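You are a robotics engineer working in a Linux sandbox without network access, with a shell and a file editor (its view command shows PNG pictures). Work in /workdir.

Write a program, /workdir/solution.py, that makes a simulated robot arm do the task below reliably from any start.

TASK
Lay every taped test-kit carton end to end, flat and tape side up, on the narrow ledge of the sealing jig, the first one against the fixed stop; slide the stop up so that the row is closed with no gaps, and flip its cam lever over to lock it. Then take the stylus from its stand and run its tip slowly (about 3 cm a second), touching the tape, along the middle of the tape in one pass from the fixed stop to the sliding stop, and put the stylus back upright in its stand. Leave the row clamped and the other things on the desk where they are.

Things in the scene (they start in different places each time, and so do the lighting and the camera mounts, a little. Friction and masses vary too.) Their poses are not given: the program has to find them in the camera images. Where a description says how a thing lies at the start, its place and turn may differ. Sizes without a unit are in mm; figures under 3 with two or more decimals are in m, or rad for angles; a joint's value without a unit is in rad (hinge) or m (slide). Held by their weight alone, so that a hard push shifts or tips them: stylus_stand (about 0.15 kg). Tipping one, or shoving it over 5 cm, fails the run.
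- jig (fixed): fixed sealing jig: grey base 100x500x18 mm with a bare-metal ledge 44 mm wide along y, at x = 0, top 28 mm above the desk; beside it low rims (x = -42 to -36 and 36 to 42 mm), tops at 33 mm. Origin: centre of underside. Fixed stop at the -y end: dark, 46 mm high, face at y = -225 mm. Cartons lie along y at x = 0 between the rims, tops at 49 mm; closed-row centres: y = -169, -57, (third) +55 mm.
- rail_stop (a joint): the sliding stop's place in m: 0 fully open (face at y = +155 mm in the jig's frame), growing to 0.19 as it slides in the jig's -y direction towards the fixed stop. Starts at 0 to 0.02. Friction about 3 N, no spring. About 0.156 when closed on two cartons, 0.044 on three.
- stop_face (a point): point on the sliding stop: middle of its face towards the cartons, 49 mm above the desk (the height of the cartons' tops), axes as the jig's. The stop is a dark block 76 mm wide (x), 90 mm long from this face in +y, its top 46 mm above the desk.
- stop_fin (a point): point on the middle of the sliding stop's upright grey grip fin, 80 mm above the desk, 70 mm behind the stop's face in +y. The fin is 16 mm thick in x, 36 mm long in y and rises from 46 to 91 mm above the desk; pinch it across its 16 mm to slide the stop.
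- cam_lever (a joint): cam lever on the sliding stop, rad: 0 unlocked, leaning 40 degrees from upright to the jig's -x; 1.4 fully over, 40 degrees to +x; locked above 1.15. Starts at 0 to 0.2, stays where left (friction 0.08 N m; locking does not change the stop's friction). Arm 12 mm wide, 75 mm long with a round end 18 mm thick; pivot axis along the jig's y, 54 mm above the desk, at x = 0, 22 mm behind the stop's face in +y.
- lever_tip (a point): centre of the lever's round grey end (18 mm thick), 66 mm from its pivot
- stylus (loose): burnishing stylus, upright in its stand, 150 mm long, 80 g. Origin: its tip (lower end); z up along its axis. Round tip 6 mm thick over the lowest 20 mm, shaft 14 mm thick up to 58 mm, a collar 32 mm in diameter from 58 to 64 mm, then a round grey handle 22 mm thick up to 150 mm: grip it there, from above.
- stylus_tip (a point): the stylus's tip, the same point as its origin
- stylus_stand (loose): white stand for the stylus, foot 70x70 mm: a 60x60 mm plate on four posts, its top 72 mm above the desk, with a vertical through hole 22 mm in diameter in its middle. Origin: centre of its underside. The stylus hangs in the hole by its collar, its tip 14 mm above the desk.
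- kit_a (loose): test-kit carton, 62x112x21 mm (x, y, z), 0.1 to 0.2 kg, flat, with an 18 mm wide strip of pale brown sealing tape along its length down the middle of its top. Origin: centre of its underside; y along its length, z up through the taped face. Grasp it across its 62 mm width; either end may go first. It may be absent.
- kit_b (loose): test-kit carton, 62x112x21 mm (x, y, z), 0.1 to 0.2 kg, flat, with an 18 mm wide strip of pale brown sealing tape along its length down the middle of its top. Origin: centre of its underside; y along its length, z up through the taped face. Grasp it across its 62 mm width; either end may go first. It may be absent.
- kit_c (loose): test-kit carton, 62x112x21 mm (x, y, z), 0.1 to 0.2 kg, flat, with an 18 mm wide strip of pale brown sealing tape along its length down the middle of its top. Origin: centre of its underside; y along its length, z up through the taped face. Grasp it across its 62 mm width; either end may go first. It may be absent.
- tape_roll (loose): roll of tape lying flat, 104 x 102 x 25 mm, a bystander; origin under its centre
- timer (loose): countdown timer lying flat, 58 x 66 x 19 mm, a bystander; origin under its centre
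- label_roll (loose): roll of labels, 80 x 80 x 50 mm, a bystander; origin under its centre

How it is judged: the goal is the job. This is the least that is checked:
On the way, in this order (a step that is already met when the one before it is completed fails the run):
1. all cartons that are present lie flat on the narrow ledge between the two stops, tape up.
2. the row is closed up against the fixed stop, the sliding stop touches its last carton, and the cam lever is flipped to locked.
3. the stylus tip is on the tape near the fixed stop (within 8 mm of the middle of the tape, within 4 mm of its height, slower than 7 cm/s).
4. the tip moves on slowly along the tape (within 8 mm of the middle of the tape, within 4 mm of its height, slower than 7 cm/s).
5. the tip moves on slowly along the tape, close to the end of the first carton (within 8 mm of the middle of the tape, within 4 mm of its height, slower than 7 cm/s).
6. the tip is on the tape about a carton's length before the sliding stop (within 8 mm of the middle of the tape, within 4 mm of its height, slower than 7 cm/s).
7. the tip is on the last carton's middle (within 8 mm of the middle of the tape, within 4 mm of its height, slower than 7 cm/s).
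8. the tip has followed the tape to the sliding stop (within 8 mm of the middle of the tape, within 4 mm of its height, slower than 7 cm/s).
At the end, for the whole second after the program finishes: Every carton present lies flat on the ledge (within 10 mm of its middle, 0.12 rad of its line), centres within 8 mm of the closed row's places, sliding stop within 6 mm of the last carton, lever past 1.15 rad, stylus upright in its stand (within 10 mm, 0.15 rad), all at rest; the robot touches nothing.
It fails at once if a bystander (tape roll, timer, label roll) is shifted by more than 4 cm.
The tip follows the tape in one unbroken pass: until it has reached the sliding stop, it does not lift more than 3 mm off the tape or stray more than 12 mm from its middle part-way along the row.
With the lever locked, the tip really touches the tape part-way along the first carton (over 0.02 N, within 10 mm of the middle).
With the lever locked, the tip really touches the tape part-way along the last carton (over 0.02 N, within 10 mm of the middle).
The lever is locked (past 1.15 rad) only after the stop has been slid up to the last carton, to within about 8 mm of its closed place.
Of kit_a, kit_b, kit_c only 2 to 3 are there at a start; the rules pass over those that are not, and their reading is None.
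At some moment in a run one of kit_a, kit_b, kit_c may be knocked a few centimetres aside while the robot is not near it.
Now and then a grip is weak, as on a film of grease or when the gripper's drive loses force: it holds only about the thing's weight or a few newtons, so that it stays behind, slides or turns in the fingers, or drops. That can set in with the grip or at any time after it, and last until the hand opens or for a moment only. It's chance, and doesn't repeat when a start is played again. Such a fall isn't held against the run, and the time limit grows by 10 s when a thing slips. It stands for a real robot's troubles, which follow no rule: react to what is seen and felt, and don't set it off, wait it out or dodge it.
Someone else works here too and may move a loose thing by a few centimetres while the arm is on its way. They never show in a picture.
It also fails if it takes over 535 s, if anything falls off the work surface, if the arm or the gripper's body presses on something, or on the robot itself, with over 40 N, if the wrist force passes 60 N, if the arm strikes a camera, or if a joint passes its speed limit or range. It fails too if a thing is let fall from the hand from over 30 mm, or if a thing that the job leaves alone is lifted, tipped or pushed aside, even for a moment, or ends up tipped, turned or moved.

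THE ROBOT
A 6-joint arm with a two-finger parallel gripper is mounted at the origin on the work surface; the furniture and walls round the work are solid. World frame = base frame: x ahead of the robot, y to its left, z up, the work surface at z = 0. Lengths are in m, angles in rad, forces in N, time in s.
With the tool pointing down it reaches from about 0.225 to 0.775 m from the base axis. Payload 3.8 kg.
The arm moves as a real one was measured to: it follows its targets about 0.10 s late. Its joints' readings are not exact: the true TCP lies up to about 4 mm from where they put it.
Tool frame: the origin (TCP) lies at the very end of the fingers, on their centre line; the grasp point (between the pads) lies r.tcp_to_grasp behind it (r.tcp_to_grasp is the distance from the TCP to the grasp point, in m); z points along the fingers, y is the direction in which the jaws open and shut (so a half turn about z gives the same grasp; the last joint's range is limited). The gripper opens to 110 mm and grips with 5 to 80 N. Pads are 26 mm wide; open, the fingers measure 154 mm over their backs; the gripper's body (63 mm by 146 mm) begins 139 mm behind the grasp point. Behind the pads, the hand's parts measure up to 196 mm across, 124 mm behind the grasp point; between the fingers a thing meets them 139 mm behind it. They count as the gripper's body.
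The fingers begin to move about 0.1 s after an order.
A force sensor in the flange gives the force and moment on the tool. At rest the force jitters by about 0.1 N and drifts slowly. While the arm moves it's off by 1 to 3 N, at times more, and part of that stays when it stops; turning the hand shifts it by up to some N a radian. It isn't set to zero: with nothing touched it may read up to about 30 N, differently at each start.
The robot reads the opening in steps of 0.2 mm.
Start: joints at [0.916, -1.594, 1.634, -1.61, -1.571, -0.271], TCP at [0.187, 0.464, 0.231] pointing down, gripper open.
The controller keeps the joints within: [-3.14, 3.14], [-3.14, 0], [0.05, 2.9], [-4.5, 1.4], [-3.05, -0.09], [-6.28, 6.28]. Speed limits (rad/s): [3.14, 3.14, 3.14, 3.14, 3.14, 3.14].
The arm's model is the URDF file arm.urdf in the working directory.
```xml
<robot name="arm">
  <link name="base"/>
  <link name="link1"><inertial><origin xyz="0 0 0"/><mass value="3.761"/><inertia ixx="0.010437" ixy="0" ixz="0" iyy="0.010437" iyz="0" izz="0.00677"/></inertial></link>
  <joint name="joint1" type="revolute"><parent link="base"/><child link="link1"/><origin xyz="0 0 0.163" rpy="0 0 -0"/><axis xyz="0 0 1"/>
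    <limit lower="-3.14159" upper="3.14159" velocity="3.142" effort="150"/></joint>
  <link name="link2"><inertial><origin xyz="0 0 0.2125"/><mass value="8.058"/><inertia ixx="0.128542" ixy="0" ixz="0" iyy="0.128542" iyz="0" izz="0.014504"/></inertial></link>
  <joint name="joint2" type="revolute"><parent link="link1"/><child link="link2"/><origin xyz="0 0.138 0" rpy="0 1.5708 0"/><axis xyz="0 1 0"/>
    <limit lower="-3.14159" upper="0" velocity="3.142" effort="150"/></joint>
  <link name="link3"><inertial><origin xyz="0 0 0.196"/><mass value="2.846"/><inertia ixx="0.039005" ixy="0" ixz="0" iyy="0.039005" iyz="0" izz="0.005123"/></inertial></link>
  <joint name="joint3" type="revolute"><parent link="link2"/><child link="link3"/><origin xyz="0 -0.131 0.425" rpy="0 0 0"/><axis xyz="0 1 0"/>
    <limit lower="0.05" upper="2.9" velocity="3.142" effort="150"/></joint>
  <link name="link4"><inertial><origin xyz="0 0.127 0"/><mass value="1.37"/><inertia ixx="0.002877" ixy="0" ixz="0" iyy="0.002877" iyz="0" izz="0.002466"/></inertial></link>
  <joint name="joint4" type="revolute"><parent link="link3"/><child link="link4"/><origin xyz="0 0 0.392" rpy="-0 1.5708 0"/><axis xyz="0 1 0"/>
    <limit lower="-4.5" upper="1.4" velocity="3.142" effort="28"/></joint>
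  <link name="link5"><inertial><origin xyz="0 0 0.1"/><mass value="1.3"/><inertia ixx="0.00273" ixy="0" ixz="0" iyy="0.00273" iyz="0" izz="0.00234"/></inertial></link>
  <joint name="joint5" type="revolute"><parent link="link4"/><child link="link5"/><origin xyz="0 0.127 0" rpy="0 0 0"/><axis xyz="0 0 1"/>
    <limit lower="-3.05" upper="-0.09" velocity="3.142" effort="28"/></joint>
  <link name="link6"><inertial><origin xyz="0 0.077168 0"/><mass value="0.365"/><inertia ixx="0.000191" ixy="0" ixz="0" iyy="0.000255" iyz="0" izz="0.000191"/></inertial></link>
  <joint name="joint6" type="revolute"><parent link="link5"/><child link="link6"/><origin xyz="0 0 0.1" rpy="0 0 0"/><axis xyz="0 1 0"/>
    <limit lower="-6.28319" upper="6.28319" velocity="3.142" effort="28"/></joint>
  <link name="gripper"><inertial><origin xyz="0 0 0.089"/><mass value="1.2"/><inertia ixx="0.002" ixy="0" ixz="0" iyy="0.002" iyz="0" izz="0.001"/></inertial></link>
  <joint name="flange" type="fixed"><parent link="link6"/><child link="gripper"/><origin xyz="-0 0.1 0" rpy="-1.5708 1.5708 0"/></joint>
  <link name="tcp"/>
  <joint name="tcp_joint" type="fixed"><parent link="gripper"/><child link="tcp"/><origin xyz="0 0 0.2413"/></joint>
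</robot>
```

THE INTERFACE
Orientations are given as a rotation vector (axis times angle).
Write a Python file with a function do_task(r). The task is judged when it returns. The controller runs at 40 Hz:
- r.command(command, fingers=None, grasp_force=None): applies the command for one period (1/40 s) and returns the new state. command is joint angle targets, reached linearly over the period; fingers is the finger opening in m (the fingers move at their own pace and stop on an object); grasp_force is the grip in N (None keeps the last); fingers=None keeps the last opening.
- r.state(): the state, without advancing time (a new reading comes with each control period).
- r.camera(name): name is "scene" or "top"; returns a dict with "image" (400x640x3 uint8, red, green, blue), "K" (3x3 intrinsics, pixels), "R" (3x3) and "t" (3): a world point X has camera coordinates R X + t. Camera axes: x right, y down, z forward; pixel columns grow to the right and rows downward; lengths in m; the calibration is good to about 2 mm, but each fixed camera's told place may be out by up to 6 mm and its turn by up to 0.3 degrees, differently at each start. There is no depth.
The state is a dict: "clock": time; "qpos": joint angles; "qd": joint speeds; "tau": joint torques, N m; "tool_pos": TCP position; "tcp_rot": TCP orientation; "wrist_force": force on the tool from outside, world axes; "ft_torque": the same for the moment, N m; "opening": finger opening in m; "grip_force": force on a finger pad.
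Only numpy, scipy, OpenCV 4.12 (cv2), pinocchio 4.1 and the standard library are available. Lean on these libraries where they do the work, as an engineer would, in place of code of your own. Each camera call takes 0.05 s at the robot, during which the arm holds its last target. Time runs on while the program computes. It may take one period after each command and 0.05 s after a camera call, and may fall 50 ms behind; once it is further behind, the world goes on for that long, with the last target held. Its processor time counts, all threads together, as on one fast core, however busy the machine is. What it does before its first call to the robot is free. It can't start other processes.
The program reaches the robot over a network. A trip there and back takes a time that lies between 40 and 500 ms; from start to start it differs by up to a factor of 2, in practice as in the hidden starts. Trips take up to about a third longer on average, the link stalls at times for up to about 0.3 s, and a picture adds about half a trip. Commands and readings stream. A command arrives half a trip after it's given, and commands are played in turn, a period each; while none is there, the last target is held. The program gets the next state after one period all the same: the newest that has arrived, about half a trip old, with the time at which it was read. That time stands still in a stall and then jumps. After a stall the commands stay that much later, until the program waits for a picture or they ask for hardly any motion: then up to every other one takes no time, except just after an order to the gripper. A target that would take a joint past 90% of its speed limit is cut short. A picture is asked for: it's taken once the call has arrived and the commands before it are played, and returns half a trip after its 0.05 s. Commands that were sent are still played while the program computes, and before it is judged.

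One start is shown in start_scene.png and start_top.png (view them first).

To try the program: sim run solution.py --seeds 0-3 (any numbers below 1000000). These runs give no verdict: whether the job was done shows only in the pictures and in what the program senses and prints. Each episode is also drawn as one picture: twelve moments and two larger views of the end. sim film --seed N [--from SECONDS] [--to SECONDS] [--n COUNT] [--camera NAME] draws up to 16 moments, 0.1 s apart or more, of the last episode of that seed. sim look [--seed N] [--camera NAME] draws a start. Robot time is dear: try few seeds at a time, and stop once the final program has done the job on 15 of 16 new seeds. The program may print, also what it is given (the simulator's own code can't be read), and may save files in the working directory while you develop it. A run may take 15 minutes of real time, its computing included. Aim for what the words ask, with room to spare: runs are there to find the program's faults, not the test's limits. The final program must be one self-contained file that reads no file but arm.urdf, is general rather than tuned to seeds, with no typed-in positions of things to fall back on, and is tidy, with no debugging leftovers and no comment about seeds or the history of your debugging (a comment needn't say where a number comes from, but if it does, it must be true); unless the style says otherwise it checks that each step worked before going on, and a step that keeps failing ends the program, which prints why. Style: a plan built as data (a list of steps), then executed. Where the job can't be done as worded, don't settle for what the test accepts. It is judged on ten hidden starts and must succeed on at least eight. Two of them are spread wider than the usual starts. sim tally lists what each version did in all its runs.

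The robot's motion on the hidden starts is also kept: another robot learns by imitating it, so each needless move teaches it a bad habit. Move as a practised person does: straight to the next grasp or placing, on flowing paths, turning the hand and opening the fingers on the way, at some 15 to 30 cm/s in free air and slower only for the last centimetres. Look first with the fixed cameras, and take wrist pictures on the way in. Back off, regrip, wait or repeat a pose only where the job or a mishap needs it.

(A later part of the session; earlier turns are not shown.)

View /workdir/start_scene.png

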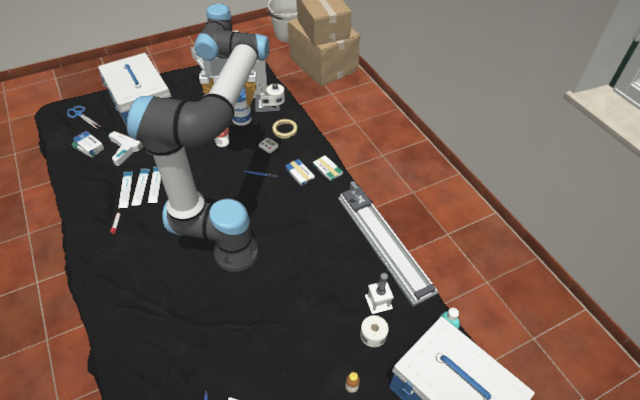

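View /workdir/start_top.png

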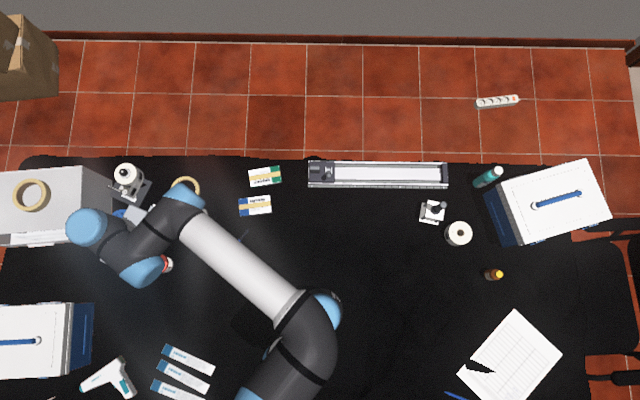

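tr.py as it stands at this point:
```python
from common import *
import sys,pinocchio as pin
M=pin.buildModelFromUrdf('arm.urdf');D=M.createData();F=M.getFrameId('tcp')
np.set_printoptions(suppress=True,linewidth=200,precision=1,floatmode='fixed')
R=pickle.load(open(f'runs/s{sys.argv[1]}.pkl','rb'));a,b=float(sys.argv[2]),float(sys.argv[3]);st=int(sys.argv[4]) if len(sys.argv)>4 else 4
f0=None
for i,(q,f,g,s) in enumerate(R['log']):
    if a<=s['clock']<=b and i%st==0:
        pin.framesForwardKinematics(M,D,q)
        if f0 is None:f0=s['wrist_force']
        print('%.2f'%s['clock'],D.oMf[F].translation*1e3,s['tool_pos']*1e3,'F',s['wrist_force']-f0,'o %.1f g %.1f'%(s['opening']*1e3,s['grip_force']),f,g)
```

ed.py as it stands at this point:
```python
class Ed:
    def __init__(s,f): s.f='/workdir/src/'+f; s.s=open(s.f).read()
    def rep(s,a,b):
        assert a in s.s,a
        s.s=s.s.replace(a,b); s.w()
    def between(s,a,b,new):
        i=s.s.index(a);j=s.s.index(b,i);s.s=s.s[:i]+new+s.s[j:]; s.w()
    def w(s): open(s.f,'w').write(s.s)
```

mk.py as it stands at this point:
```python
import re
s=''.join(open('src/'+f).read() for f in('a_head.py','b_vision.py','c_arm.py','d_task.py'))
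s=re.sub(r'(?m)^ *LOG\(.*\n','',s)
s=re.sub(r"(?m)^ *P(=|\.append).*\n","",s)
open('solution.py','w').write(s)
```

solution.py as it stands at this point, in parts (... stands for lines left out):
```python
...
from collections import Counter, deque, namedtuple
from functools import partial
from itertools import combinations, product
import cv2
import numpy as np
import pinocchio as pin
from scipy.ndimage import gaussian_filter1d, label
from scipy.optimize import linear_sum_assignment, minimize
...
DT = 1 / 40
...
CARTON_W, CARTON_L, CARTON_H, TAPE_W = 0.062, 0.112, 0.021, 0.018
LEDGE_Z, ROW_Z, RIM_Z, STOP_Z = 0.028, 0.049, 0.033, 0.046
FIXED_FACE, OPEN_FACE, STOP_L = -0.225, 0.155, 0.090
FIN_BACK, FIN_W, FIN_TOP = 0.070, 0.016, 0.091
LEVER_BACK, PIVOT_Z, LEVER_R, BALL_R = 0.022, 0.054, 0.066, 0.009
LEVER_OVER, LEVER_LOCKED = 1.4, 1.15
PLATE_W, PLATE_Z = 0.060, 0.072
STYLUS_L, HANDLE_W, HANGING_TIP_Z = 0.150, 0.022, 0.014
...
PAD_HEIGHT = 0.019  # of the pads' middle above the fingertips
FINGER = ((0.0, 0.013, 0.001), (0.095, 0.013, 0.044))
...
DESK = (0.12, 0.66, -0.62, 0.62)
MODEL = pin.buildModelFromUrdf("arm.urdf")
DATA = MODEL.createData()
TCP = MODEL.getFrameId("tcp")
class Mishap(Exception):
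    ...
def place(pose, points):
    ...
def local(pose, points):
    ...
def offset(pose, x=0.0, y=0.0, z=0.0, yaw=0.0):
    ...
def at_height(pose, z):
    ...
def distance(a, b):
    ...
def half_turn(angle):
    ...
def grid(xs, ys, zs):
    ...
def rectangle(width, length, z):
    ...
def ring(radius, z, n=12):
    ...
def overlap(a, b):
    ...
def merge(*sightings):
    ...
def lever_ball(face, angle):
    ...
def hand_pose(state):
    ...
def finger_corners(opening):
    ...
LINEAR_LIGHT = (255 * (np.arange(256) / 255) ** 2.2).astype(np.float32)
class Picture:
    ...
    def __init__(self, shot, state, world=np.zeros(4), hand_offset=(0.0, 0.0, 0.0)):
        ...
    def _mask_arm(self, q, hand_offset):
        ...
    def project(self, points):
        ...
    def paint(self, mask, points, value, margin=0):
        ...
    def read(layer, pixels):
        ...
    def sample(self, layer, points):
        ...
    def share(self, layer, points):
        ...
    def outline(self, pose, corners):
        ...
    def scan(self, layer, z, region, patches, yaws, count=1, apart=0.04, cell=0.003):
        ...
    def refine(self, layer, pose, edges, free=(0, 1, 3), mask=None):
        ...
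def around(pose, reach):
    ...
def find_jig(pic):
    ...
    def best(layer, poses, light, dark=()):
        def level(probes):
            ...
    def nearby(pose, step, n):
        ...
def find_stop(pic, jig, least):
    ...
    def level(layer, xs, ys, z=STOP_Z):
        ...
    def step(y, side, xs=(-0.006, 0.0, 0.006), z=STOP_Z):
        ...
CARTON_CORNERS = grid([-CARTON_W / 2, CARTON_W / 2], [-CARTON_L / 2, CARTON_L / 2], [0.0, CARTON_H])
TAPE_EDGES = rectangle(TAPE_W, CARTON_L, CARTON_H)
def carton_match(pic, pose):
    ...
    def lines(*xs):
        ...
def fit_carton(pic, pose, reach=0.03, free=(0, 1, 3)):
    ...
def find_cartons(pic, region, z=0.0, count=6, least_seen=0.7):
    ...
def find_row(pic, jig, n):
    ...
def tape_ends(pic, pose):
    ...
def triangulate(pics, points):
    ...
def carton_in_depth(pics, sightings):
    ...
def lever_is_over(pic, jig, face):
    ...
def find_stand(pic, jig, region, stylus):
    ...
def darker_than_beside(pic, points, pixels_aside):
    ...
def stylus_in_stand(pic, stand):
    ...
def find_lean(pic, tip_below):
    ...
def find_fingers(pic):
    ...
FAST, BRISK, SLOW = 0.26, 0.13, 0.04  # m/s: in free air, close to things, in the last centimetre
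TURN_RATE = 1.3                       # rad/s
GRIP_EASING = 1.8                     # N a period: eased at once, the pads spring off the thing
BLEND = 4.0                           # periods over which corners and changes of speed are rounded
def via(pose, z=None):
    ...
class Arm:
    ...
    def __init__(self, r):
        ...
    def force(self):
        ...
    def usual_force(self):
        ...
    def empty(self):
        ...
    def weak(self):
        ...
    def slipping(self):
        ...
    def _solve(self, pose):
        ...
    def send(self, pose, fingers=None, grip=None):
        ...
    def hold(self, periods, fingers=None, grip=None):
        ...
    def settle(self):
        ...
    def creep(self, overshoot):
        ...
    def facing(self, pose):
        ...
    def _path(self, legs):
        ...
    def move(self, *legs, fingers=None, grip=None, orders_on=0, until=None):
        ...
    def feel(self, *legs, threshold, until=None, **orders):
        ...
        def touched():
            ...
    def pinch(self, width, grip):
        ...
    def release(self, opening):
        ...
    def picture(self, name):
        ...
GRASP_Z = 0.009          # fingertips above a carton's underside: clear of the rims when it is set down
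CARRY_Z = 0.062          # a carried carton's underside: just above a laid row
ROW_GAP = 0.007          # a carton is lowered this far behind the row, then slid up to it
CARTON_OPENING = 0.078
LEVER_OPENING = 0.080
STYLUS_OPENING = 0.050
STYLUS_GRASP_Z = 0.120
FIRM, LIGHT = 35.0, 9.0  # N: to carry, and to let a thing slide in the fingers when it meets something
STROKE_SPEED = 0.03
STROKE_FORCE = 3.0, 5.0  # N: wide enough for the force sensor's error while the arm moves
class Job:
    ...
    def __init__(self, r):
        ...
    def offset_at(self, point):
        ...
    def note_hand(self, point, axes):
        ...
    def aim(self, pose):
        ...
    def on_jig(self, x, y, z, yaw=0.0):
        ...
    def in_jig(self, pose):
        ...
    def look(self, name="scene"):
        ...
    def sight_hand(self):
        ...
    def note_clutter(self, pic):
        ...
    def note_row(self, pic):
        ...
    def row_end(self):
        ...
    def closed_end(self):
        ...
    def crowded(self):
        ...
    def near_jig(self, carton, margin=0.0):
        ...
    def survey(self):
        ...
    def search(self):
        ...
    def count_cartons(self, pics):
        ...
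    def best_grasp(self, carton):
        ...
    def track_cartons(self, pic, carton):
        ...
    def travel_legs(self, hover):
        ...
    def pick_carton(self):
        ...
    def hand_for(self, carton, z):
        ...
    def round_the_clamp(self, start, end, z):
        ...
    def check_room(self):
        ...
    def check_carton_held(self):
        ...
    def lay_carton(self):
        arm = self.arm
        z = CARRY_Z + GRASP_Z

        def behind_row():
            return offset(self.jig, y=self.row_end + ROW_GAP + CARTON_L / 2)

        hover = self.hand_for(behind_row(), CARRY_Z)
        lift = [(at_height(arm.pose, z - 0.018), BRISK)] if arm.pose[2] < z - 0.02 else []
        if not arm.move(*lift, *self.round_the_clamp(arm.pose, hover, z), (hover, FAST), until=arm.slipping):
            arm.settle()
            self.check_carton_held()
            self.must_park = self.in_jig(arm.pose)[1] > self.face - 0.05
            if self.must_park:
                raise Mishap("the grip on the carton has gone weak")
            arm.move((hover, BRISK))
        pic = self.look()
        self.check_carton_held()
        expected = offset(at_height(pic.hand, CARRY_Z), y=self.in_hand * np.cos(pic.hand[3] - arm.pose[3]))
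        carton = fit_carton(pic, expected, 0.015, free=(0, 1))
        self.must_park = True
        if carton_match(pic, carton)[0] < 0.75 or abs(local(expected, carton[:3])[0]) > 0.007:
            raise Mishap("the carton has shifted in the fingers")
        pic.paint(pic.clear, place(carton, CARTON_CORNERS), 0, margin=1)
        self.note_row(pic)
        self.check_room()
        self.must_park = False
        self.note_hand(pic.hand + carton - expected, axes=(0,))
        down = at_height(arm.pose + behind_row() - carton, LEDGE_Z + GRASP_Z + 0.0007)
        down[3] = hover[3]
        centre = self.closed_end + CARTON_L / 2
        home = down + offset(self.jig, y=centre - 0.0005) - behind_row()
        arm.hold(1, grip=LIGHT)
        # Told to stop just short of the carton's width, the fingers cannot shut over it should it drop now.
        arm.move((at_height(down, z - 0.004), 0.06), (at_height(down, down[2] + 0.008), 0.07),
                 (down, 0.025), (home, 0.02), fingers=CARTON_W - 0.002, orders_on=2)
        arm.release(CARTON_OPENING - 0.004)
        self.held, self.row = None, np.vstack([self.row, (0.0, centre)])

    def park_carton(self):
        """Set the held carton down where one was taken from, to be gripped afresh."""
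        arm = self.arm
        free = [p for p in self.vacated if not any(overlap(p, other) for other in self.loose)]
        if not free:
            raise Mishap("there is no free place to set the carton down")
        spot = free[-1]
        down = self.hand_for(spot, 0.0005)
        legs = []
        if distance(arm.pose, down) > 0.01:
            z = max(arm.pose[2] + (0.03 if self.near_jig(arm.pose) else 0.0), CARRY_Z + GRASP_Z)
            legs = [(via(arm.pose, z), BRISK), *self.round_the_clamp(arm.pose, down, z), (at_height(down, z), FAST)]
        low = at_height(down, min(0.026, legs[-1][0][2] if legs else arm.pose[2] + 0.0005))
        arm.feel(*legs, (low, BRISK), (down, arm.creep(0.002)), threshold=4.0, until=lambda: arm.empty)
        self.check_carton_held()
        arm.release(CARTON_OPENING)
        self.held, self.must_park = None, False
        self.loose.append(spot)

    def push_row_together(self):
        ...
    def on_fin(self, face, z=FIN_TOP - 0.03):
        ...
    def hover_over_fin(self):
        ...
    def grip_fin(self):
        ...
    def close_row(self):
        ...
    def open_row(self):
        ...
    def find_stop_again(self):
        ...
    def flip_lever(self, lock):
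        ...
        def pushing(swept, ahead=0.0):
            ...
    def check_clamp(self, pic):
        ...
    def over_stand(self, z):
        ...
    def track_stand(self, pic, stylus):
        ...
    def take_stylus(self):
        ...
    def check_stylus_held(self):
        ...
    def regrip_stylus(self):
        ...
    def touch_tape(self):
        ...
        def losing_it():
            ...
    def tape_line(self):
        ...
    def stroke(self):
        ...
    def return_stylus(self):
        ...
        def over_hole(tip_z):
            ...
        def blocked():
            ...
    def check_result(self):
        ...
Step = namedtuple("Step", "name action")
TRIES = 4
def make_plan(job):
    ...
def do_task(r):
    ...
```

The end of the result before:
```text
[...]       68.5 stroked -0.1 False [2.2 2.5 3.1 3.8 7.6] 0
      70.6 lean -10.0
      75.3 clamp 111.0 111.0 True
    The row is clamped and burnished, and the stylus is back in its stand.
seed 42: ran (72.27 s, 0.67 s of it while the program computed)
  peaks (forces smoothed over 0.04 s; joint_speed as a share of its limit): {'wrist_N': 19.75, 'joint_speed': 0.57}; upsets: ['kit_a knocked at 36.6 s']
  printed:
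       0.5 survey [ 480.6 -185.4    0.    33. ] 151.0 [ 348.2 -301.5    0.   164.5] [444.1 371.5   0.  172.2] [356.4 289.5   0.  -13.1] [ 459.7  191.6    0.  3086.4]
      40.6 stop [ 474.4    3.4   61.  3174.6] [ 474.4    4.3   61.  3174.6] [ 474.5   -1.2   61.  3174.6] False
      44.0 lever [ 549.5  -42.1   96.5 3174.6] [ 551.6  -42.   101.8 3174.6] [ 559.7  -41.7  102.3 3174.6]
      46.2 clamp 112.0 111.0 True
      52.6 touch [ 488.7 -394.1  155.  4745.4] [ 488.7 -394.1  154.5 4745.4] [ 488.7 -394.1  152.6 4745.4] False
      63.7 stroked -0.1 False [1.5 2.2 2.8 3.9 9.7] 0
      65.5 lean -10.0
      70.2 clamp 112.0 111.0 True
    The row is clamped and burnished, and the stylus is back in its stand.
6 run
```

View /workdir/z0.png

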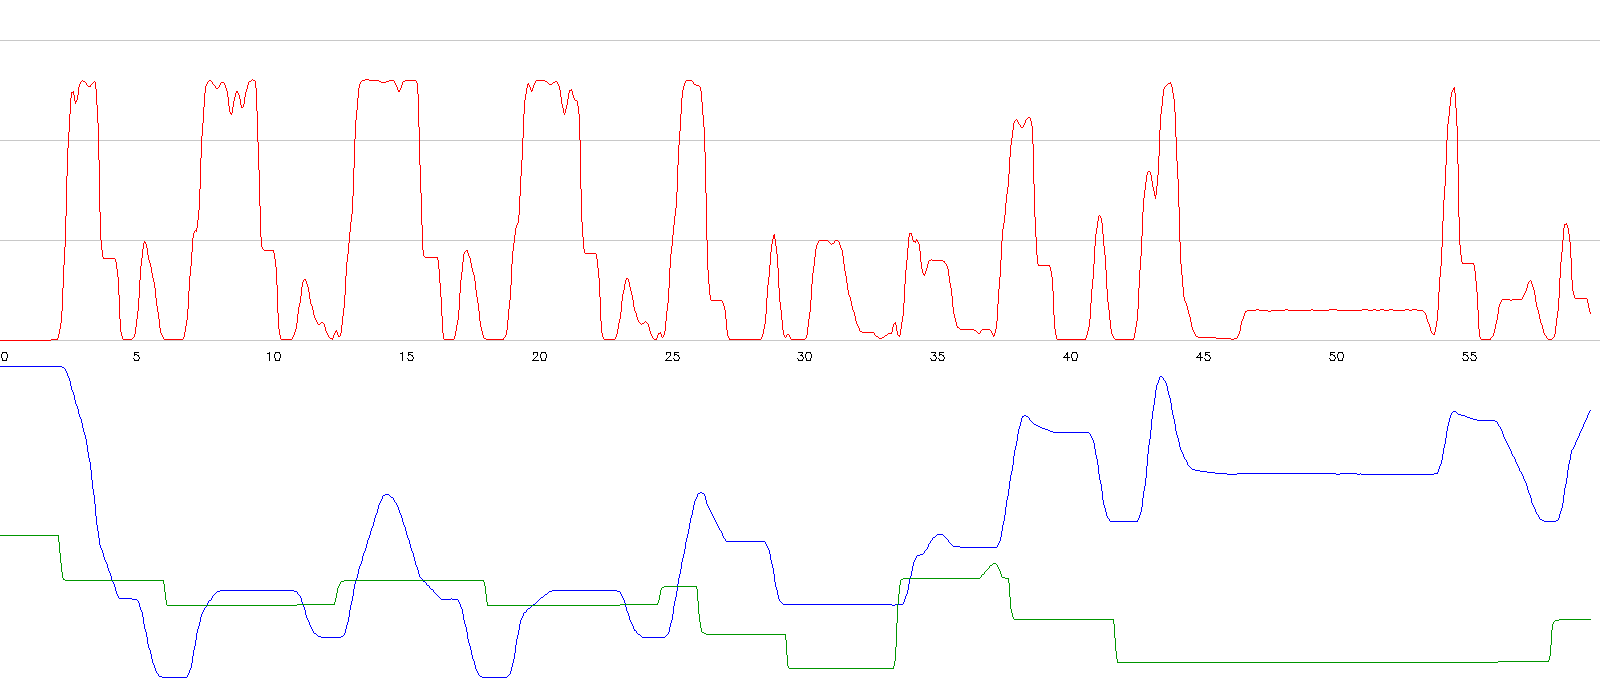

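```bash
cd /workdir; python3 tr.py 40 17.6 20 6; echo; python3 tr.py 40 23 30 10; echo; python3 tr.py 41 16 18 6; echo; python3 tr.py 39 40 43 6
```

```text
17.67 [433.7 300.9   9.1] [434.5 299.8  46.9] F [0.0 0.0 0.0] o 78.0 g 0.0 None None
17.84 [433.7 300.9   9.0] [433.8 300.8  30.6] F [ 0.4 -0.1 -0.1] o 78.0 g 0.0 0.0 None
18.00 [433.7 300.9   9.0] [433.7 300.9  19.2] F [ 0.7  0.7 -0.1] o 78.0 g 0.0 0.0 None
18.13 [433.7 300.9   9.0] [433.7 300.9  12.3] F [-0.5  0.3  0.0] o 78.0 g 0.0 0.0 None
18.28 [433.7 300.9   9.0] [433.6 300.9   9.3] F [-0.3  0.2 -0.5] o 78.0 g 0.0 0.0 None
18.44 [433.7 300.9   9.0] [433.7 300.9   9.0] F [0.1 0.3 0.0] o 66.4 g 0.0 0.0 None
18.59 [433.7 300.9   9.0] [433.7 301.0   9.0] F [-0.2  0.4 -0.0] o 60.1 g 35.0 None None
18.74 [433.7 300.9  10.0] [433.7 301.0   9.0] F [-0.0  0.0  0.0] o 60.1 g 35.0 None None
18.88 [433.7 300.9  17.9] [433.7 301.0   9.0] F [-0.3  0.3  0.2] o 60.7 g 10.6 None None
19.05 [433.7 300.9  24.4] [433.7 300.9   9.0] F [-0.3  0.2 -0.0] o 61.1 g 8.7 None None
19.19 [433.7 300.9  24.4] [433.7 300.9   9.0] F [-0.0  0.2 -0.5] o 61.1 g 8.7 None None
19.35 [433.7 300.9  24.4] [433.6 300.9  10.2] F [ 0.0  0.2 -1.3] o 60.9 g 8.7 None None
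19.48 [433.7 300.9  24.4] [433.5 300.8  16.7] F [ 0.2  0.9 -2.1] o 57.3 g 35.0 None None
19.64 [433.7 300.9  24.4] [433.8 300.9  23.9] F [-0.2  0.7 -1.6] o 57.3 g 35.0 None None
19.72 [433.7 300.9  24.4] [433.7 300.9  24.3] F [ 0.1  0.9 -1.6] o 57.3 g 35.0 None None
19.94 [433.7 300.9  24.5] [433.6 300.9  24.3] F [-0.0  0.6 -1.8] o 57.3 g 35.0 None None

23.18 [433.7 300.9  14.1] [433.6 300.9  16.1] F [0.0 0.0 0.0] o 57.3 g 35.0 None None
23.45 [433.7 300.9  13.3] [433.6 300.9  15.2] F [-0.3 -0.9  0.2] o 57.3 g 35.0 None None
23.69 [433.7 300.9  12.5] [433.6 300.9  14.4] F [ 0.0 -0.9  0.2] o 57.3 g 35.0 None None
23.95 [433.7 300.9  11.6] [433.6 300.9  13.5] F [-0.1 -0.9  0.3] o 57.3 g 35.0 None None
24.20 [433.7 300.9  10.8] [433.6 300.9  12.7] F [ 0.3 -0.5 -0.4] o 57.3 g 35.0 None None
24.45 [433.7 300.9  10.0] [433.7 300.9  12.0] F [-2.2 -1.3  5.5] o 57.5 g 35.0 None None
24.68 [433.7 300.9  10.1] [433.8 301.0  11.7] F [-6.0 -2.8 14.6] o 57.7 g 35.0 0.078 None
24.92 [433.7 300.9  21.3] [433.9 301.0  11.3] F [-9.9 -4.3 23.6] o 57.7 g 35.0 0.078 None
25.19 [433.7 300.9  51.6] [433.8 301.0  10.1] F [-0.0 -0.7  1.5] o 76.0 g 0.0 0.078 None
25.44 [433.7 300.9  65.4] [433.6 300.9  13.6] F [ 0.5 -0.3  0.1] o 78.0 g 0.0 0.078 None
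25.68 [433.7 300.9  65.0] [433.7 300.9  37.2] F [-0.9 -0.6  0.0] o 78.0 g 0.0 None None
26.77 [433.6 301.0  61.4] [433.7 300.9  65.0] F [ 0.1 -0.6  0.6] o 78.0 g 0.0 None None
27.03 [433.2 301.3  38.4] [433.7 300.9  65.0] F [-0.1 -0.7  0.5] o 78.0 g 0.0 None None
27.28 [433.1 301.3  19.0] [433.8 301.0  63.9] F [-0.5  0.2  0.5] o 78.0 g 0.0 None None
27.53 [433.1 301.3   9.4] [433.4 301.2  46.9] F [-0.6 -1.3  1.3] o 78.0 g 0.0 None None
27.78 [433.1 301.3   9.0] [433.1 301.3  24.8] F [-0.2 -1.3  1.1] o 78.0 g 0.0 0.0 None
28.03 [433.1 301.3   9.0] [433.0 301.3  11.6] F [-0.6 -0.9  0.8] o 78.0 g 0.0 0.0 None
28.27 [433.1 301.3   9.0] [433.0 301.3   9.0] F [-0.0 -0.3  0.7] o 78.0 g 0.0 0.0 None
28.52 [433.1 301.3   9.0] [433.1 301.3   9.0] F [-0.2 -0.3  0.9] o 58.7 g 35.0 None None
28.76 [433.1 301.3   9.1] [433.1 301.3   9.0] F [-0.3 -0.4  0.7] o 62.1 g 3.2 None None
29.02 [433.1 301.3   9.1] [433.1 301.3   9.0] F [-0.3  0.0  0.9] o 62.1 g 3.2 None None
29.28 [433.1 301.3   9.1] [433.1 301.3   9.1] F [-0.2 -0.6  0.2] o 62.1 g 3.2 None None
29.51 [433.1 301.3   9.3] [433.0 301.3   9.1] F [-0.1 -0.5  0.5] o 62.1 g 3.2 None None
29.79 [433.1 301.3   9.5] [433.0 301.3   9.1] F [ 0.0 -0.5  0.6] o 62.1 g 3.2 None None

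16.06 [431.1 309.6  22.7] [431.9 320.1  56.1] F [0.0 0.0 0.0] o 78.0 g 0.0 None None
16.21 [431.1 309.5  13.6] [431.4 313.7  42.9] F [-0.0 -1.6 -0.6] o 78.0 g 0.0 None None
16.36 [431.1 309.5   9.5] [431.1 310.2  30.1] F [-0.7 -1.1 -0.4] o 78.0 g 0.0 None None
16.51 [431.1 309.5   9.0] [431.1 309.5  19.4] F [-0.9 -1.4 -0.7] o 78.0 g 0.0 None None
16.64 [431.1 309.5   9.0] [431.1 309.5  12.5] F [-1.1 -0.9 -0.4] o 78.0 g 0.0 0.0 None
16.80 [431.1 309.5   9.0] [431.0 309.5   9.3] F [-0.7 -1.3  0.5] o 78.0 g 0.0 0.0 None
16.96 [431.1 309.5   9.0] [431.1 309.5   9.0] F [-0.8 -0.9 -0.1] o 71.1 g 0.0 0.0 None
17.09 [431.1 309.5   9.0] [431.1 309.5   9.0] F [-1.1 -1.2 -0.3] o 60.1 g 34.9 0.0 None
17.26 [431.1 309.5   9.3] [431.1 309.5   9.0] F [-1.0 -1.5 -0.3] o 61.5 g 6.0 None None
17.41 [431.1 309.5   9.3] [431.1 309.5   9.0] F [-0.8 -1.2 -0.3] o 61.7 g 5.2 None None
17.55 [431.1 309.5   9.3] [431.1 309.5   9.0] F [-0.8 -0.9 -0.5] o 61.7 g 5.2 None None
17.69 [431.1 309.5   9.3] [431.1 309.5   9.2] F [-0.6 -0.6 -0.9] o 61.7 g 5.2 None None
17.85 [431.1 309.5   9.3] [431.1 309.5   9.3] F [-1.0 -0.9 -1.0] o 61.7 g 5.2 None None
17.96 [431.1 309.5   9.4] [431.1 309.5   9.3] F [-0.7 -1.0 -0.7] o 61.7 g 5.2 None None

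40.01 [ 355.8 -239.1  120.0] [ 355.7 -239.1  131.1] F [0.0 0.0 0.0] o 50.0 g 0.0 0.0 None
40.16 [ 355.8 -239.1  120.0] [ 355.7 -239.0  121.9] F [ 0.5  0.1 -1.2] o 50.0 g 0.0 0.0 None
40.31 [ 355.8 -239.1  120.0] [ 355.7 -239.1  120.1] F [ 0.7 -0.0  0.3] o 50.0 g 0.0 0.0 None
40.46 [ 355.8 -239.1  120.0] [ 355.8 -239.1  120.0] F [ 0.5  0.2 -0.9] o 19.3 g 37.6 0.0 None
40.61 [ 355.8 -239.1  120.0] [ 355.7 -239.1  119.9] F [ 0.4  0.2 -0.5] o 18.5 g 35.9 None None
40.77 [ 355.8 -239.1  122.1] [ 355.7 -239.1  120.0] F [ 0.4  0.5 -0.3] o 19.9 g 10.8 None None
40.91 [ 355.8 -239.1  131.7] [ 355.7 -239.1  120.0] F [ 0.3  0.5 -0.5] o 19.9 g 10.8 None None
41.06 [ 355.8 -239.1  133.2] [ 355.7 -239.0  120.1] F [ 0.2  0.3 -1.2] o 19.9 g 10.8 0.019 27.8
41.21 [ 355.8 -239.1  131.7] [ 355.6 -238.9  123.7] F [ 0.2 -0.2 -2.5] o 19.9 g 10.8 0.019 16.999999999999996
41.36 [ 355.8 -239.1  127.3] [ 355.8 -239.2  132.0] F [ 0.5 -0.6 -1.0] o 19.9 g 10.8 0.019 None
41.52 [ 355.8 -239.1  123.2] [ 355.8 -239.1  132.9] F [ 0.2 -0.5 -2.0] o 19.3 g 17.8 0.019 None
41.66 [ 355.8 -239.1  121.0] [ 355.8 -239.1  130.9] F [ 0.1 -0.3 -1.1] o 20.1 g 9.0 0.019 None
41.82 [ 355.8 -239.1  120.5] [ 355.7 -239.1  126.2] F [ 0.2 -1.3 -1.5] o 20.1 g 9.0 0.019 None
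41.96 [ 355.8 -239.1  120.5] [ 355.7 -239.1  122.7] F [-0.0 -0.1 -0.2] o 20.1 g 9.0 0.05 None
42.12 [ 355.8 -239.1  120.5] [ 355.7 -239.1  120.8] F [ 0.9 -0.3 -1.0] o 20.1 g 9.0 0.0 None
42.26 [ 355.8 -239.1  120.5] [ 355.7 -239.1  120.5] F [ 0.6 -0.3 -0.7] o 20.1 g 9.0 0.0 None
42.41 [ 355.8 -239.1  120.5] [ 355.8 -239.1  120.5] F [ 0.6 -0.3 -0.1] o 44.5 g 0.0 0.0 None
42.56 [ 355.8 -239.1  120.5] [ 355.8 -239.1  120.5] F [ 0.7 -0.4 -0.2] o 18.5 g 38.0 0.0 None
42.72 [ 355.8 -239.1  120.5] [ 355.8 -239.1  120.5] F [ 0.6 -0.6 -0.3] o 18.3 g 35.0 None None
42.85 [ 355.8 -239.1  122.6] [ 355.8 -239.1  120.5] F [ 0.5 -0.4 -0.1] o 18.3 g 35.0 None None
```

```bash
cd /workdir; python3 - <<'E'
from ed import Ed
e=Ed('d_task.py')
e.between('''        legs = []
        if distance(arm.pose, down) > 0.01:''','''        self.check_carton_held()
        arm.release(CARTON_OPENING)
        self.held, self.must_park = None''','''        legs = [(down, 0.03)]
        if distance(arm.pose, down) > 0.01:
            z = max(arm.pose[2] + (0.03 if self.near_jig(arm.pose) else 0.0), CARRY_Z + GRASP_Z)
            legs[:0] = [(via(arm.pose, z), BRISK), *self.round_the_clamp(arm.pose, down, z), (at_height(down, z), FAST),
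                        (at_height(down, 0.026), BRISK)]
        elif arm.pose[2] > 0.026:
            legs[:0] = [(at_height(down, 0.026), 0.07)]
        arm.move(*legs, grip=LIGHT, orders_on=max(len(legs) - 2, 0), until=lambda: arm.empty)
''')
e.rep("TRIES = 4","TRIES = 5")
E
python3 mk.py; awk 'length>120{print FNR": "$0}' solution.py; python3 -m pyflakes solution.py; for c in $(grep -oP '^[A-Z_, ]+(?= =)' solution.py | tr -d ','); do n=$(grep -cw $c solution.py); [ $n -lt 2 ] && echo unused $c; done; for c in $(grep -oP 'def \K\w+' solution.py); do n=$(grep -cw $c solution.py); [ $n -lt 2 ] && echo unused $c; done; sed -n '/^# The job/,$p' solution.py | head -380
```

```text
unused do_task
# The job

GRASP_Z = 0.009          # fingertips above a carton's underside: clear of the rims when it is set down
CARRY_Z = 0.062          # a carried carton's underside: just above a laid row
ROW_GAP = 0.007          # a carton is lowered this far behind the row, then slid up to it
CARTON_OPENING = 0.078
LEVER_OPENING = 0.080
STYLUS_OPENING = 0.050
STYLUS_GRASP_Z = 0.120
FIRM, LIGHT = 35.0, 9.0  # N: to carry, and to let a thing slide in the fingers when it meets something
STROKE_SPEED = 0.03
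STROKE_FORCE = 3.0, 5.0  # N: wide enough for the force sensor's error while the arm moves


class Job:
    """What is known of the desk, and the actions that the plan is made of."""

    def __init__(self, r):
        self.arm = Arm(r)
        self.lookout = self.arm.pose
        self.offsets = [], []  # for x and for y: (where, the world's coordinate less the arm's there)
        self.frames = {"scene": np.zeros(4)}  # the world's pose in the frame that each camera reports
        self.cells = grid(np.arange(*DESK[:2], 0.005), np.arange(*DESK[2:], 0.005), [0.0])
        self.cluttered = np.zeros(len(self.cells), bool)
        self.jig = self.face = self.stand = None
        self.count = 0      # of the cartons
        self.row = np.zeros((0, 2))  # the laid cartons' centres in the jig's frame
        self.loose = []     # the other cartons' poses
        self.vacated = []   # the desk poses that cartons were taken from
        self.held = None    # "carton" or "stylus"
        self.in_hand = 0.0  # the held carton's centre along the hand's y
        self.lost = False   # a carton is not where it was thought to be
        self.must_park = False
        self.tip_below = None  # the held stylus's tip below the fingertips
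        self.stand_grasp = None  # the arm's pose and the stand's when the stylus was taken
        self.may_lean = False    # the stylus may have turned in the fingers
        self.free_force = None   # the upward force read just before the tip met the tape
        self.closed = self.locked = self.stroked = self.done = False

    # -- frames and pictures

    def offset_at(self, point):
        """The world's coordinates less the arm's near a point, from the nearest measurements."""
        shift = np.zeros(3)
        for axis, measured in enumerate(self.offsets):
            if measured:
                where, values = map(np.array, zip(*measured))
                shift[axis] = np.average(values, weights=(np.linalg.norm(where - point[:2], axis=1) + 0.01) ** -3)
        return shift

    def note_hand(self, point, axes):
        """The hand is now at a world point, as measured along the given axes."""
        for axis in axes:
            self.offsets[axis].append((point[:2], point[axis] - self.arm.state["tool_pos"][axis]))

    def aim(self, pose):
        """The arm's pose that puts the hand at a world pose."""
        return self.arm.facing(pose - np.append(self.offset_at(pose), 0.0))

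    def on_jig(self, x, y, z, yaw=0.0):
        """The arm's pose for a place in the jig's frame."""
        return self.aim(offset(self.jig, x, y, z, yaw))

    def in_jig(self, pose):
        return local(self.jig, pose[:3])

    def look(self, name="scene"):
        shot, state = self.arm.picture(name)
        return Picture(shot, state, self.frames[name], self.offset_at(state["tool_pos"]))

    def sight_hand(self):
        """Take a picture, and note where the empty fingers are in it."""
        pic = self.look()
        hand = find_fingers(pic)
        if hand is not None:
            self.note_hand(hand, axes=(0, 1))
        return pic

    def note_clutter(self, pic):
        """Mark the desk cells on which something other than a loose carton stands."""
        clear = pic.clear.copy()
        for carton in self.loose:
            pic.paint(clear, place(carton, CARTON_CORNERS), 0, margin=1)
        levels = self.cells + np.array([[[0, 0, 0.003]], [[0, 0, 0.017]]])
        seen = pic.sample(clear, levels) > 0.9
        filled = pic.sample(np.maximum(pic.bright, pic.tape), levels) > 0.5
        self.cluttered[(seen & filled).all(0)] = True
        self.cluttered[(seen & ~filled).any(0)] = False

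    def note_row(self, pic):
        row = find_row(pic, self.jig, len(self.row))
        if row is None:
            self.lost = True
            raise Mishap("a carton does not lie flat on the ledge")
        self.row = np.where(np.isnan(row), self.row, row)

    @property
    def row_end(self):
        return self.row[-1, 1] + CARTON_L / 2 if len(self.row) else FIXED_FACE

    @property
    def closed_end(self):
        return FIXED_FACE + CARTON_L * len(self.row)

    @property
    def crowded(self):
        """The laid cartons leave no room for the next."""
        return len(self.row) < self.count and self.row_end + ROW_GAP + CARTON_L > self.face - 0.003

    def near_jig(self, carton, margin=0.0):
        outline = np.vstack([np.linspace(a, b, 8) for a, b in rectangle(CARTON_W, CARTON_L, 0.0)])
        return (np.abs(local(self.jig, place(carton, outline))[:, :2]) < np.add((0.05, 0.25), margin)).all(1).any()

    def survey(self):
        """Find everything with both cameras, before the arm moves."""
        scene, shot = self.look(), self.arm.picture("top")
        self.jig = find_jig(scene)
        self.frames["top"] = offset(find_jig(Picture(*shot)), *local(self.jig, np.zeros(3)), -self.jig[3])
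        top = Picture(*shot, self.frames["top"])
        self.face = find_stop(top, self.jig, OPEN_FACE - 0.02)
        self.stand = find_stand(scene, self.jig, DESK, stylus=True)
        if self.stand is None:
            self.stand = find_stand(top, self.jig, DESK, stylus=True)
        self.loose = merge(find_cartons(scene, DESK), find_cartons(top, DESK))
        if self.face is None or self.stand is None or not self.loose:
            raise Mishap("the sliding stop, the stylus stand or the cartons are not to be seen")
        self.count = len(self.loose)
        self.note_clutter(scene)
        self.note_clutter(top)

    def search(self):
        """Find the cartons again; from the lookout, and in depth, unless they are plain to see on the desk."""
        arm = self.arm
        arm.move((at_height(arm.pose, max(arm.pose[2], 0.075)), BRISK), fingers=CARTON_OPENING)
        if not self.count_cartons([self.look()]):
            arm.move((via(arm.pose, 0.2), FAST), (arm.facing(self.lookout), FAST))
            if not self.count_cartons([self.look(), self.look("top")]):
                raise Mishap("a carton is not to be seen, tape up, anywhere on the desk")
        self.lost = False

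    def count_cartons(self, pics):
        """Take stock of the row and the loose cartons; whether all are accounted for."""
        for n in range(self.count, -1, -1):
            rows = [find_row(pic, self.jig, n) for pic in pics]
            if all(row is not None for row in rows) and not np.isnan(rows[0]).any():
                self.row = rows[0]
                break
        found, tape = [], grid([-0.015, 0.015], [-CARTON_L / 2, CARTON_L / 2], [ROW_Z])
        for pic in pics:
            for centre in self.row:
                pic.paint(pic.tape, place(offset(self.jig, *centre), tape), 0)
            found.append(find_cartons(pic, DESK, least_seen=0.6))
        raised = []
        if len(pics) > 1:
            for pair in product(*found):
                carton = carton_in_depth(pics, pair)
                if carton is not None and carton[2] > (0.007 if self.near_jig(carton) else 0.014):
                    raised.append(carton)
                    found = [[c for c in cartons if c is not seen] for cartons, seen in zip(found, pair)]
        self.loose = raised + [c for c in merge(*found) if not self.near_jig(c, -0.003)]
        piled = len(pics) == 1 and any(overlap(a, b) for a, b in combinations(self.loose, 2))
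        if piled or len(self.row) + len(self.loose) < self.count:
            return False
        self.note_clutter(pics[-1])
        return True

    # -- the cartons

    def best_grasp(self, carton):
        """The hand's pose on a carton, as near its middle as the things round it allow, and the room left."""
        things = [self.cells[self.cluttered]]
        things += [place(other, grid(np.linspace(-0.031, 0.031, 12), np.linspace(-0.056, 0.056, 20), [0]))
                   for other in self.loose if other is not carton and other[2] >= carton[2] - 0.01]
        x, y, _ = local(carton, np.vstack(things)).T
        beyond = np.abs(x) > CARTON_W / 2
        options = []
        for along in (0.0, 0.012, -0.012, 0.024, -0.024):
            gaps = np.maximum(np.abs(x) - CARTON_OPENING / 2 - 0.006, np.abs(y - along) - 0.013)[beyond]
            options.append((offset(carton, y=along, z=GRASP_Z), gaps.min(initial=0.004)))
        return max(options, key=lambda option: option[1])

    def track_cartons(self, pic, carton):
        """Bring the poses of the cartons on the desk up to date; the given one's new pose, or None."""
        seen = find_cartons(pic, around(carton, 0.2), count=5, least_seen=0.4)
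        seen = [c for c in seen if not self.near_jig(c, -0.01)]
        gaps = np.array([[distance(old, new) for new in seen] for old in self.loose]).reshape(len(self.loose), -1)
        found = None
        for i, j in zip(*linear_sum_assignment(np.minimum(gaps, 0.08))):
            if gaps[i, j] < 0.08 and self.loose[i][2] == 0:
                found = seen[j] if self.loose[i] is carton else found
                self.loose[i] = seen[j]
        return found

    def travel_legs(self, hover):
        """An arc for the empty hand to a pose above a carton, over the clamp if that lies between."""
        arm = self.arm
        start, end = self.in_jig(arm.pose), self.in_jig(hover)
        legs = [(via(arm.pose, 0.072), BRISK)] if arm.pose[2] < 0.06 else []
        if start[1] < self.face < end[1] and start[0] > -0.1:
            legs += [(via(self.on_jig(0.1 * end[0], max(start[1], self.face - 0.025), 0.142)), FAST),
                     (via(self.on_jig(0.45 * end[0], self.face + 0.1, 0.135)), FAST)]
        elif arm.pose[2] > 0.15:
            legs.append((via(0.35 * arm.pose + 0.65 * hover, 0.17), FAST))
        return legs + [(hover, FAST)]

    def pick_carton(self):
        arm = self.arm
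        carton = min(self.loose, key=lambda c: (-c[2], self.best_grasp(c)[1] < 0.002, self.in_jig(c)[1]))
        on_desk = carton[2] == 0
        hover = self.aim(offset(carton, z=0.065))
        if distance(hover, arm.pose) > 0.03 or arm.pose[2] < 0.06:
            arm.move(*self.travel_legs(hover), fingers=CARTON_OPENING)
        pic = self.sight_hand()
        if on_desk:
            self.note_row(pic)
            seen = self.track_cartons(pic, carton)
            if seen is None and carton_match(pic, carton)[1] > 0.4:
                self.lost = True
                raise Mishap("the carton is not where it was")
            carton = carton if seen is None else seen
            self.note_clutter(pic)
            self.check_room()
        target, room = self.best_grasp(carton) if on_desk else (offset(carton, z=GRASP_Z), -1.0)
        grasp = self.aim(target)
        above = at_height(grasp, grasp[2] + 0.028)
        if room > -0.004:
            arm.move((above, BRISK), (grasp, 0.07))
        else:
            hit = arm.feel((above, BRISK), (grasp, arm.creep(0.0018)), threshold=4.0)
            if hit is not None:
                arm.move((at_height(hit, hit[2] + 0.001), SLOW))
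        self.loose = [c for c in self.loose if c is not carton]
        if not arm.pinch(CARTON_W, FIRM):
            arm.release(CARTON_OPENING)
            self.lost = True
            raise Mishap("the fingers did not close on the carton")
        self.held, self.in_hand = "carton", local(np.append(target[:3], grasp[3]), carton[:3])[1]
        self.must_park = not on_desk
        if on_desk:
            self.vacated.append(carton)

    def hand_for(self, carton, z):
        """The arm's pose that holds the carried carton at a world pose, its underside at height z."""
        return offset(self.aim(at_height(carton, z + GRASP_Z)), y=-self.in_hand)

    def round_the_clamp(self, start, end, z):
        """Legs that carry a carton low past the clamp, on the desk's side, between two poses."""
        start, end = self.in_jig(start), self.in_jig(end)
        (near, far), side = sorted((start, end), key=lambda p: p[1]), -0.118
        points = []
        if near[0] > -0.1 and near[1] < self.face:
            points.append((-0.025, max(near[1], self.face - 0.085)))
        if near[1] < self.face - 0.03 < far[1]:
            points.append((side, self.face - 0.03))
        if near[1] < self.face + 0.11 < far[1]:
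            share = 0.14 / (far[1] - self.face + 0.03)
            points.append((min(side, side + share * (far[0] - side)), self.face + 0.11))
        points = points if start[1] < end[1] else points[::-1]
        return [(via(self.on_jig(x, y, z)), FAST) for x, y in points]

    def check_room(self):
        if self.crowded:
            raise Mishap("the row has been knocked apart and leaves no room")

    def check_carton_held(self):
        if self.arm.empty:
            self.held, origin = None, self.vacated[-1]
            if distance(self.arm.pose, origin) < 0.06:
                self.loose.append(origin)
            else:
                self.lost = True
            raise Mishap("the carton slipped from the fingers")

    def lay_carton(self):
        arm = self.arm
        z = CARRY_Z + GRASP_Z

        def behind_row():
            return offset(self.jig, y=self.row_end + ROW_GAP + CARTON_L / 2)

        hover = self.hand_for(behind_row(), CARRY_Z)
        lift = [(at_height(arm.pose, z - 0.018), BRISK)] if arm.pose[2] < z - 0.02 else []
        if not arm.move(*lift, *self.round_the_clamp(arm.pose, hover, z), (hover, FAST), until=arm.slipping):
            arm.settle()
            self.check_carton_held()
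            self.must_park = self.in_jig(arm.pose)[1] > self.face - 0.05
            if self.must_park:
                raise Mishap("the grip on the carton has gone weak")
            arm.move((hover, BRISK))
        pic = self.look()
        self.check_carton_held()
        expected = offset(at_height(pic.hand, CARRY_Z), y=self.in_hand * np.cos(pic.hand[3] - arm.pose[3]))
        carton = fit_carton(pic, expected, 0.015, free=(0, 1))
        self.must_park = True
        if carton_match(pic, carton)[0] < 0.75 or abs(local(expected, carton[:3])[0]) > 0.007:
            raise Mishap("the carton has shifted in the fingers")
        pic.paint(pic.clear, place(carton, CARTON_CORNERS), 0, margin=1)
        self.note_row(pic)
        self.check_room()
        self.must_park = False
        self.note_hand(pic.hand + carton - expected, axes=(0,))
        down = at_height(arm.pose + behind_row() - carton, LEDGE_Z + GRASP_Z + 0.0007)
        down[3] = hover[3]
        centre = self.closed_end + CARTON_L / 2
        home = down + offset(self.jig, y=centre - 0.0005) - behind_row()
        arm.hold(1, grip=LIGHT)
        # Told to stop just short of the carton's width, the fingers cannot shut over it should it drop now.
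        arm.move((at_height(down, z - 0.004), 0.06), (at_height(down, down[2] + 0.008), 0.07),
                 (down, 0.025), (home, 0.02), fingers=CARTON_W - 0.002, orders_on=2)
        arm.release(CARTON_OPENING - 0.004)
        self.held, self.row = None, np.vstack([self.row, (0.0, centre)])

    def park_carton(self):
        """Set the held carton down where one was taken from, to be gripped afresh."""
        arm = self.arm
        free = [p for p in self.vacated if not any(overlap(p, other) for other in self.loose)]
        if not free:
            raise Mishap("there is no free place to set the carton down")
        spot = free[-1]
        down = self.hand_for(spot, 0.0005)
        legs = [(down, 0.03)]
        if distance(arm.pose, down) > 0.01:
            z = max(arm.pose[2] + (0.03 if self.near_jig(arm.pose) else 0.0), CARRY_Z + GRASP_Z)
            legs[:0] = [(via(arm.pose, z), BRISK), *self.round_the_clamp(arm.pose, down, z), (at_height(down, z), FAST),
                        (at_height(down, 0.026), BRISK)]
        elif arm.pose[2] > 0.026:
            legs[:0] = [(at_height(down, 0.026), 0.07)]
        arm.move(*legs, grip=LIGHT, orders_on=max(len(legs) - 2, 0), until=lambda: arm.empty)
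        self.check_carton_held()
        arm.release(CARTON_OPENING)
        self.held, self.must_park = None, False
        self.loose.append(spot)

    def push_row_together(self):
        """Slide the last laid carton home by its sides, to make room for the next."""
        arm, z = self.arm, CARRY_Z + GRASP_Z
        hover = self.on_jig(0, self.row[-1, 1], z)
        arm.move((via(arm.pose, z), BRISK), *self.round_the_clamp(arm.pose, hover, z), (hover, FAST),
                 fingers=CARTON_OPENING)
        self.note_row(self.sight_hand())
        centre = self.closed_end - CARTON_L / 2
        arm.move((self.on_jig(*self.row[-1], LEDGE_Z + GRASP_Z), 0.07))
        if arm.pinch(CARTON_W, LIGHT):
            arm.move((self.on_jig(0, centre - 0.0005, LEDGE_Z + GRASP_Z), SLOW))
            self.row[-1] = 0.0, centre
        arm.release(CARTON_OPENING)
        self.check_room()

    # -- the clamp

    def on_fin(self, face, z=FIN_TOP - 0.03):
        """The arm's pose that grips the sliding stop's fin when its face is at a given place."""
        return self.on_jig(0, face + FIN_BACK, z)

    def hover_over_fin(self):
        arm, hover = self.arm, self.on_fin(self.face, FIN_TOP + 0.015)
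        start, legs = self.in_jig(arm.pose), [(hover, BRISK)]
        if np.abs(start - self.in_jig(hover))[:2].max() > 0.03:
            over = self.on_jig(0, np.clip(start[1], self.face - 0.03, self.face + 0.1), 0.142)
            legs[:0] = [(via(arm.pose, max(arm.pose[2], 0.075)), BRISK), (via(over), FAST), (via(hover, 0.14), FAST)]
        arm.move(*legs, fingers=0.04, orders_on=len(legs) // 2)
        return self.sight_hand()

    def grip_fin(self):
        arm = self.arm
        arm.move((self.on_fin(self.face), BRISK))
        if not arm.pinch(FIN_W, LIGHT + 4):
            arm.release(0.04)
            self.face = None
            raise Mishap("the fingers did not close on the stop's fin")
        self.note_hand(place(self.jig, (0, self.face + FIN_BACK, 0)), axes=(0,))

    def close_row(self):
        arm = self.arm
        self.note_row(self.hover_over_fin())
        if self.count < 3:
            self.loose = [c for c in find_cartons(self.look("top"), DESK) if not self.near_jig(c)]
            if self.loose:
                self.count += len(self.loose)
                raise Mishap("another carton has come into view")
```

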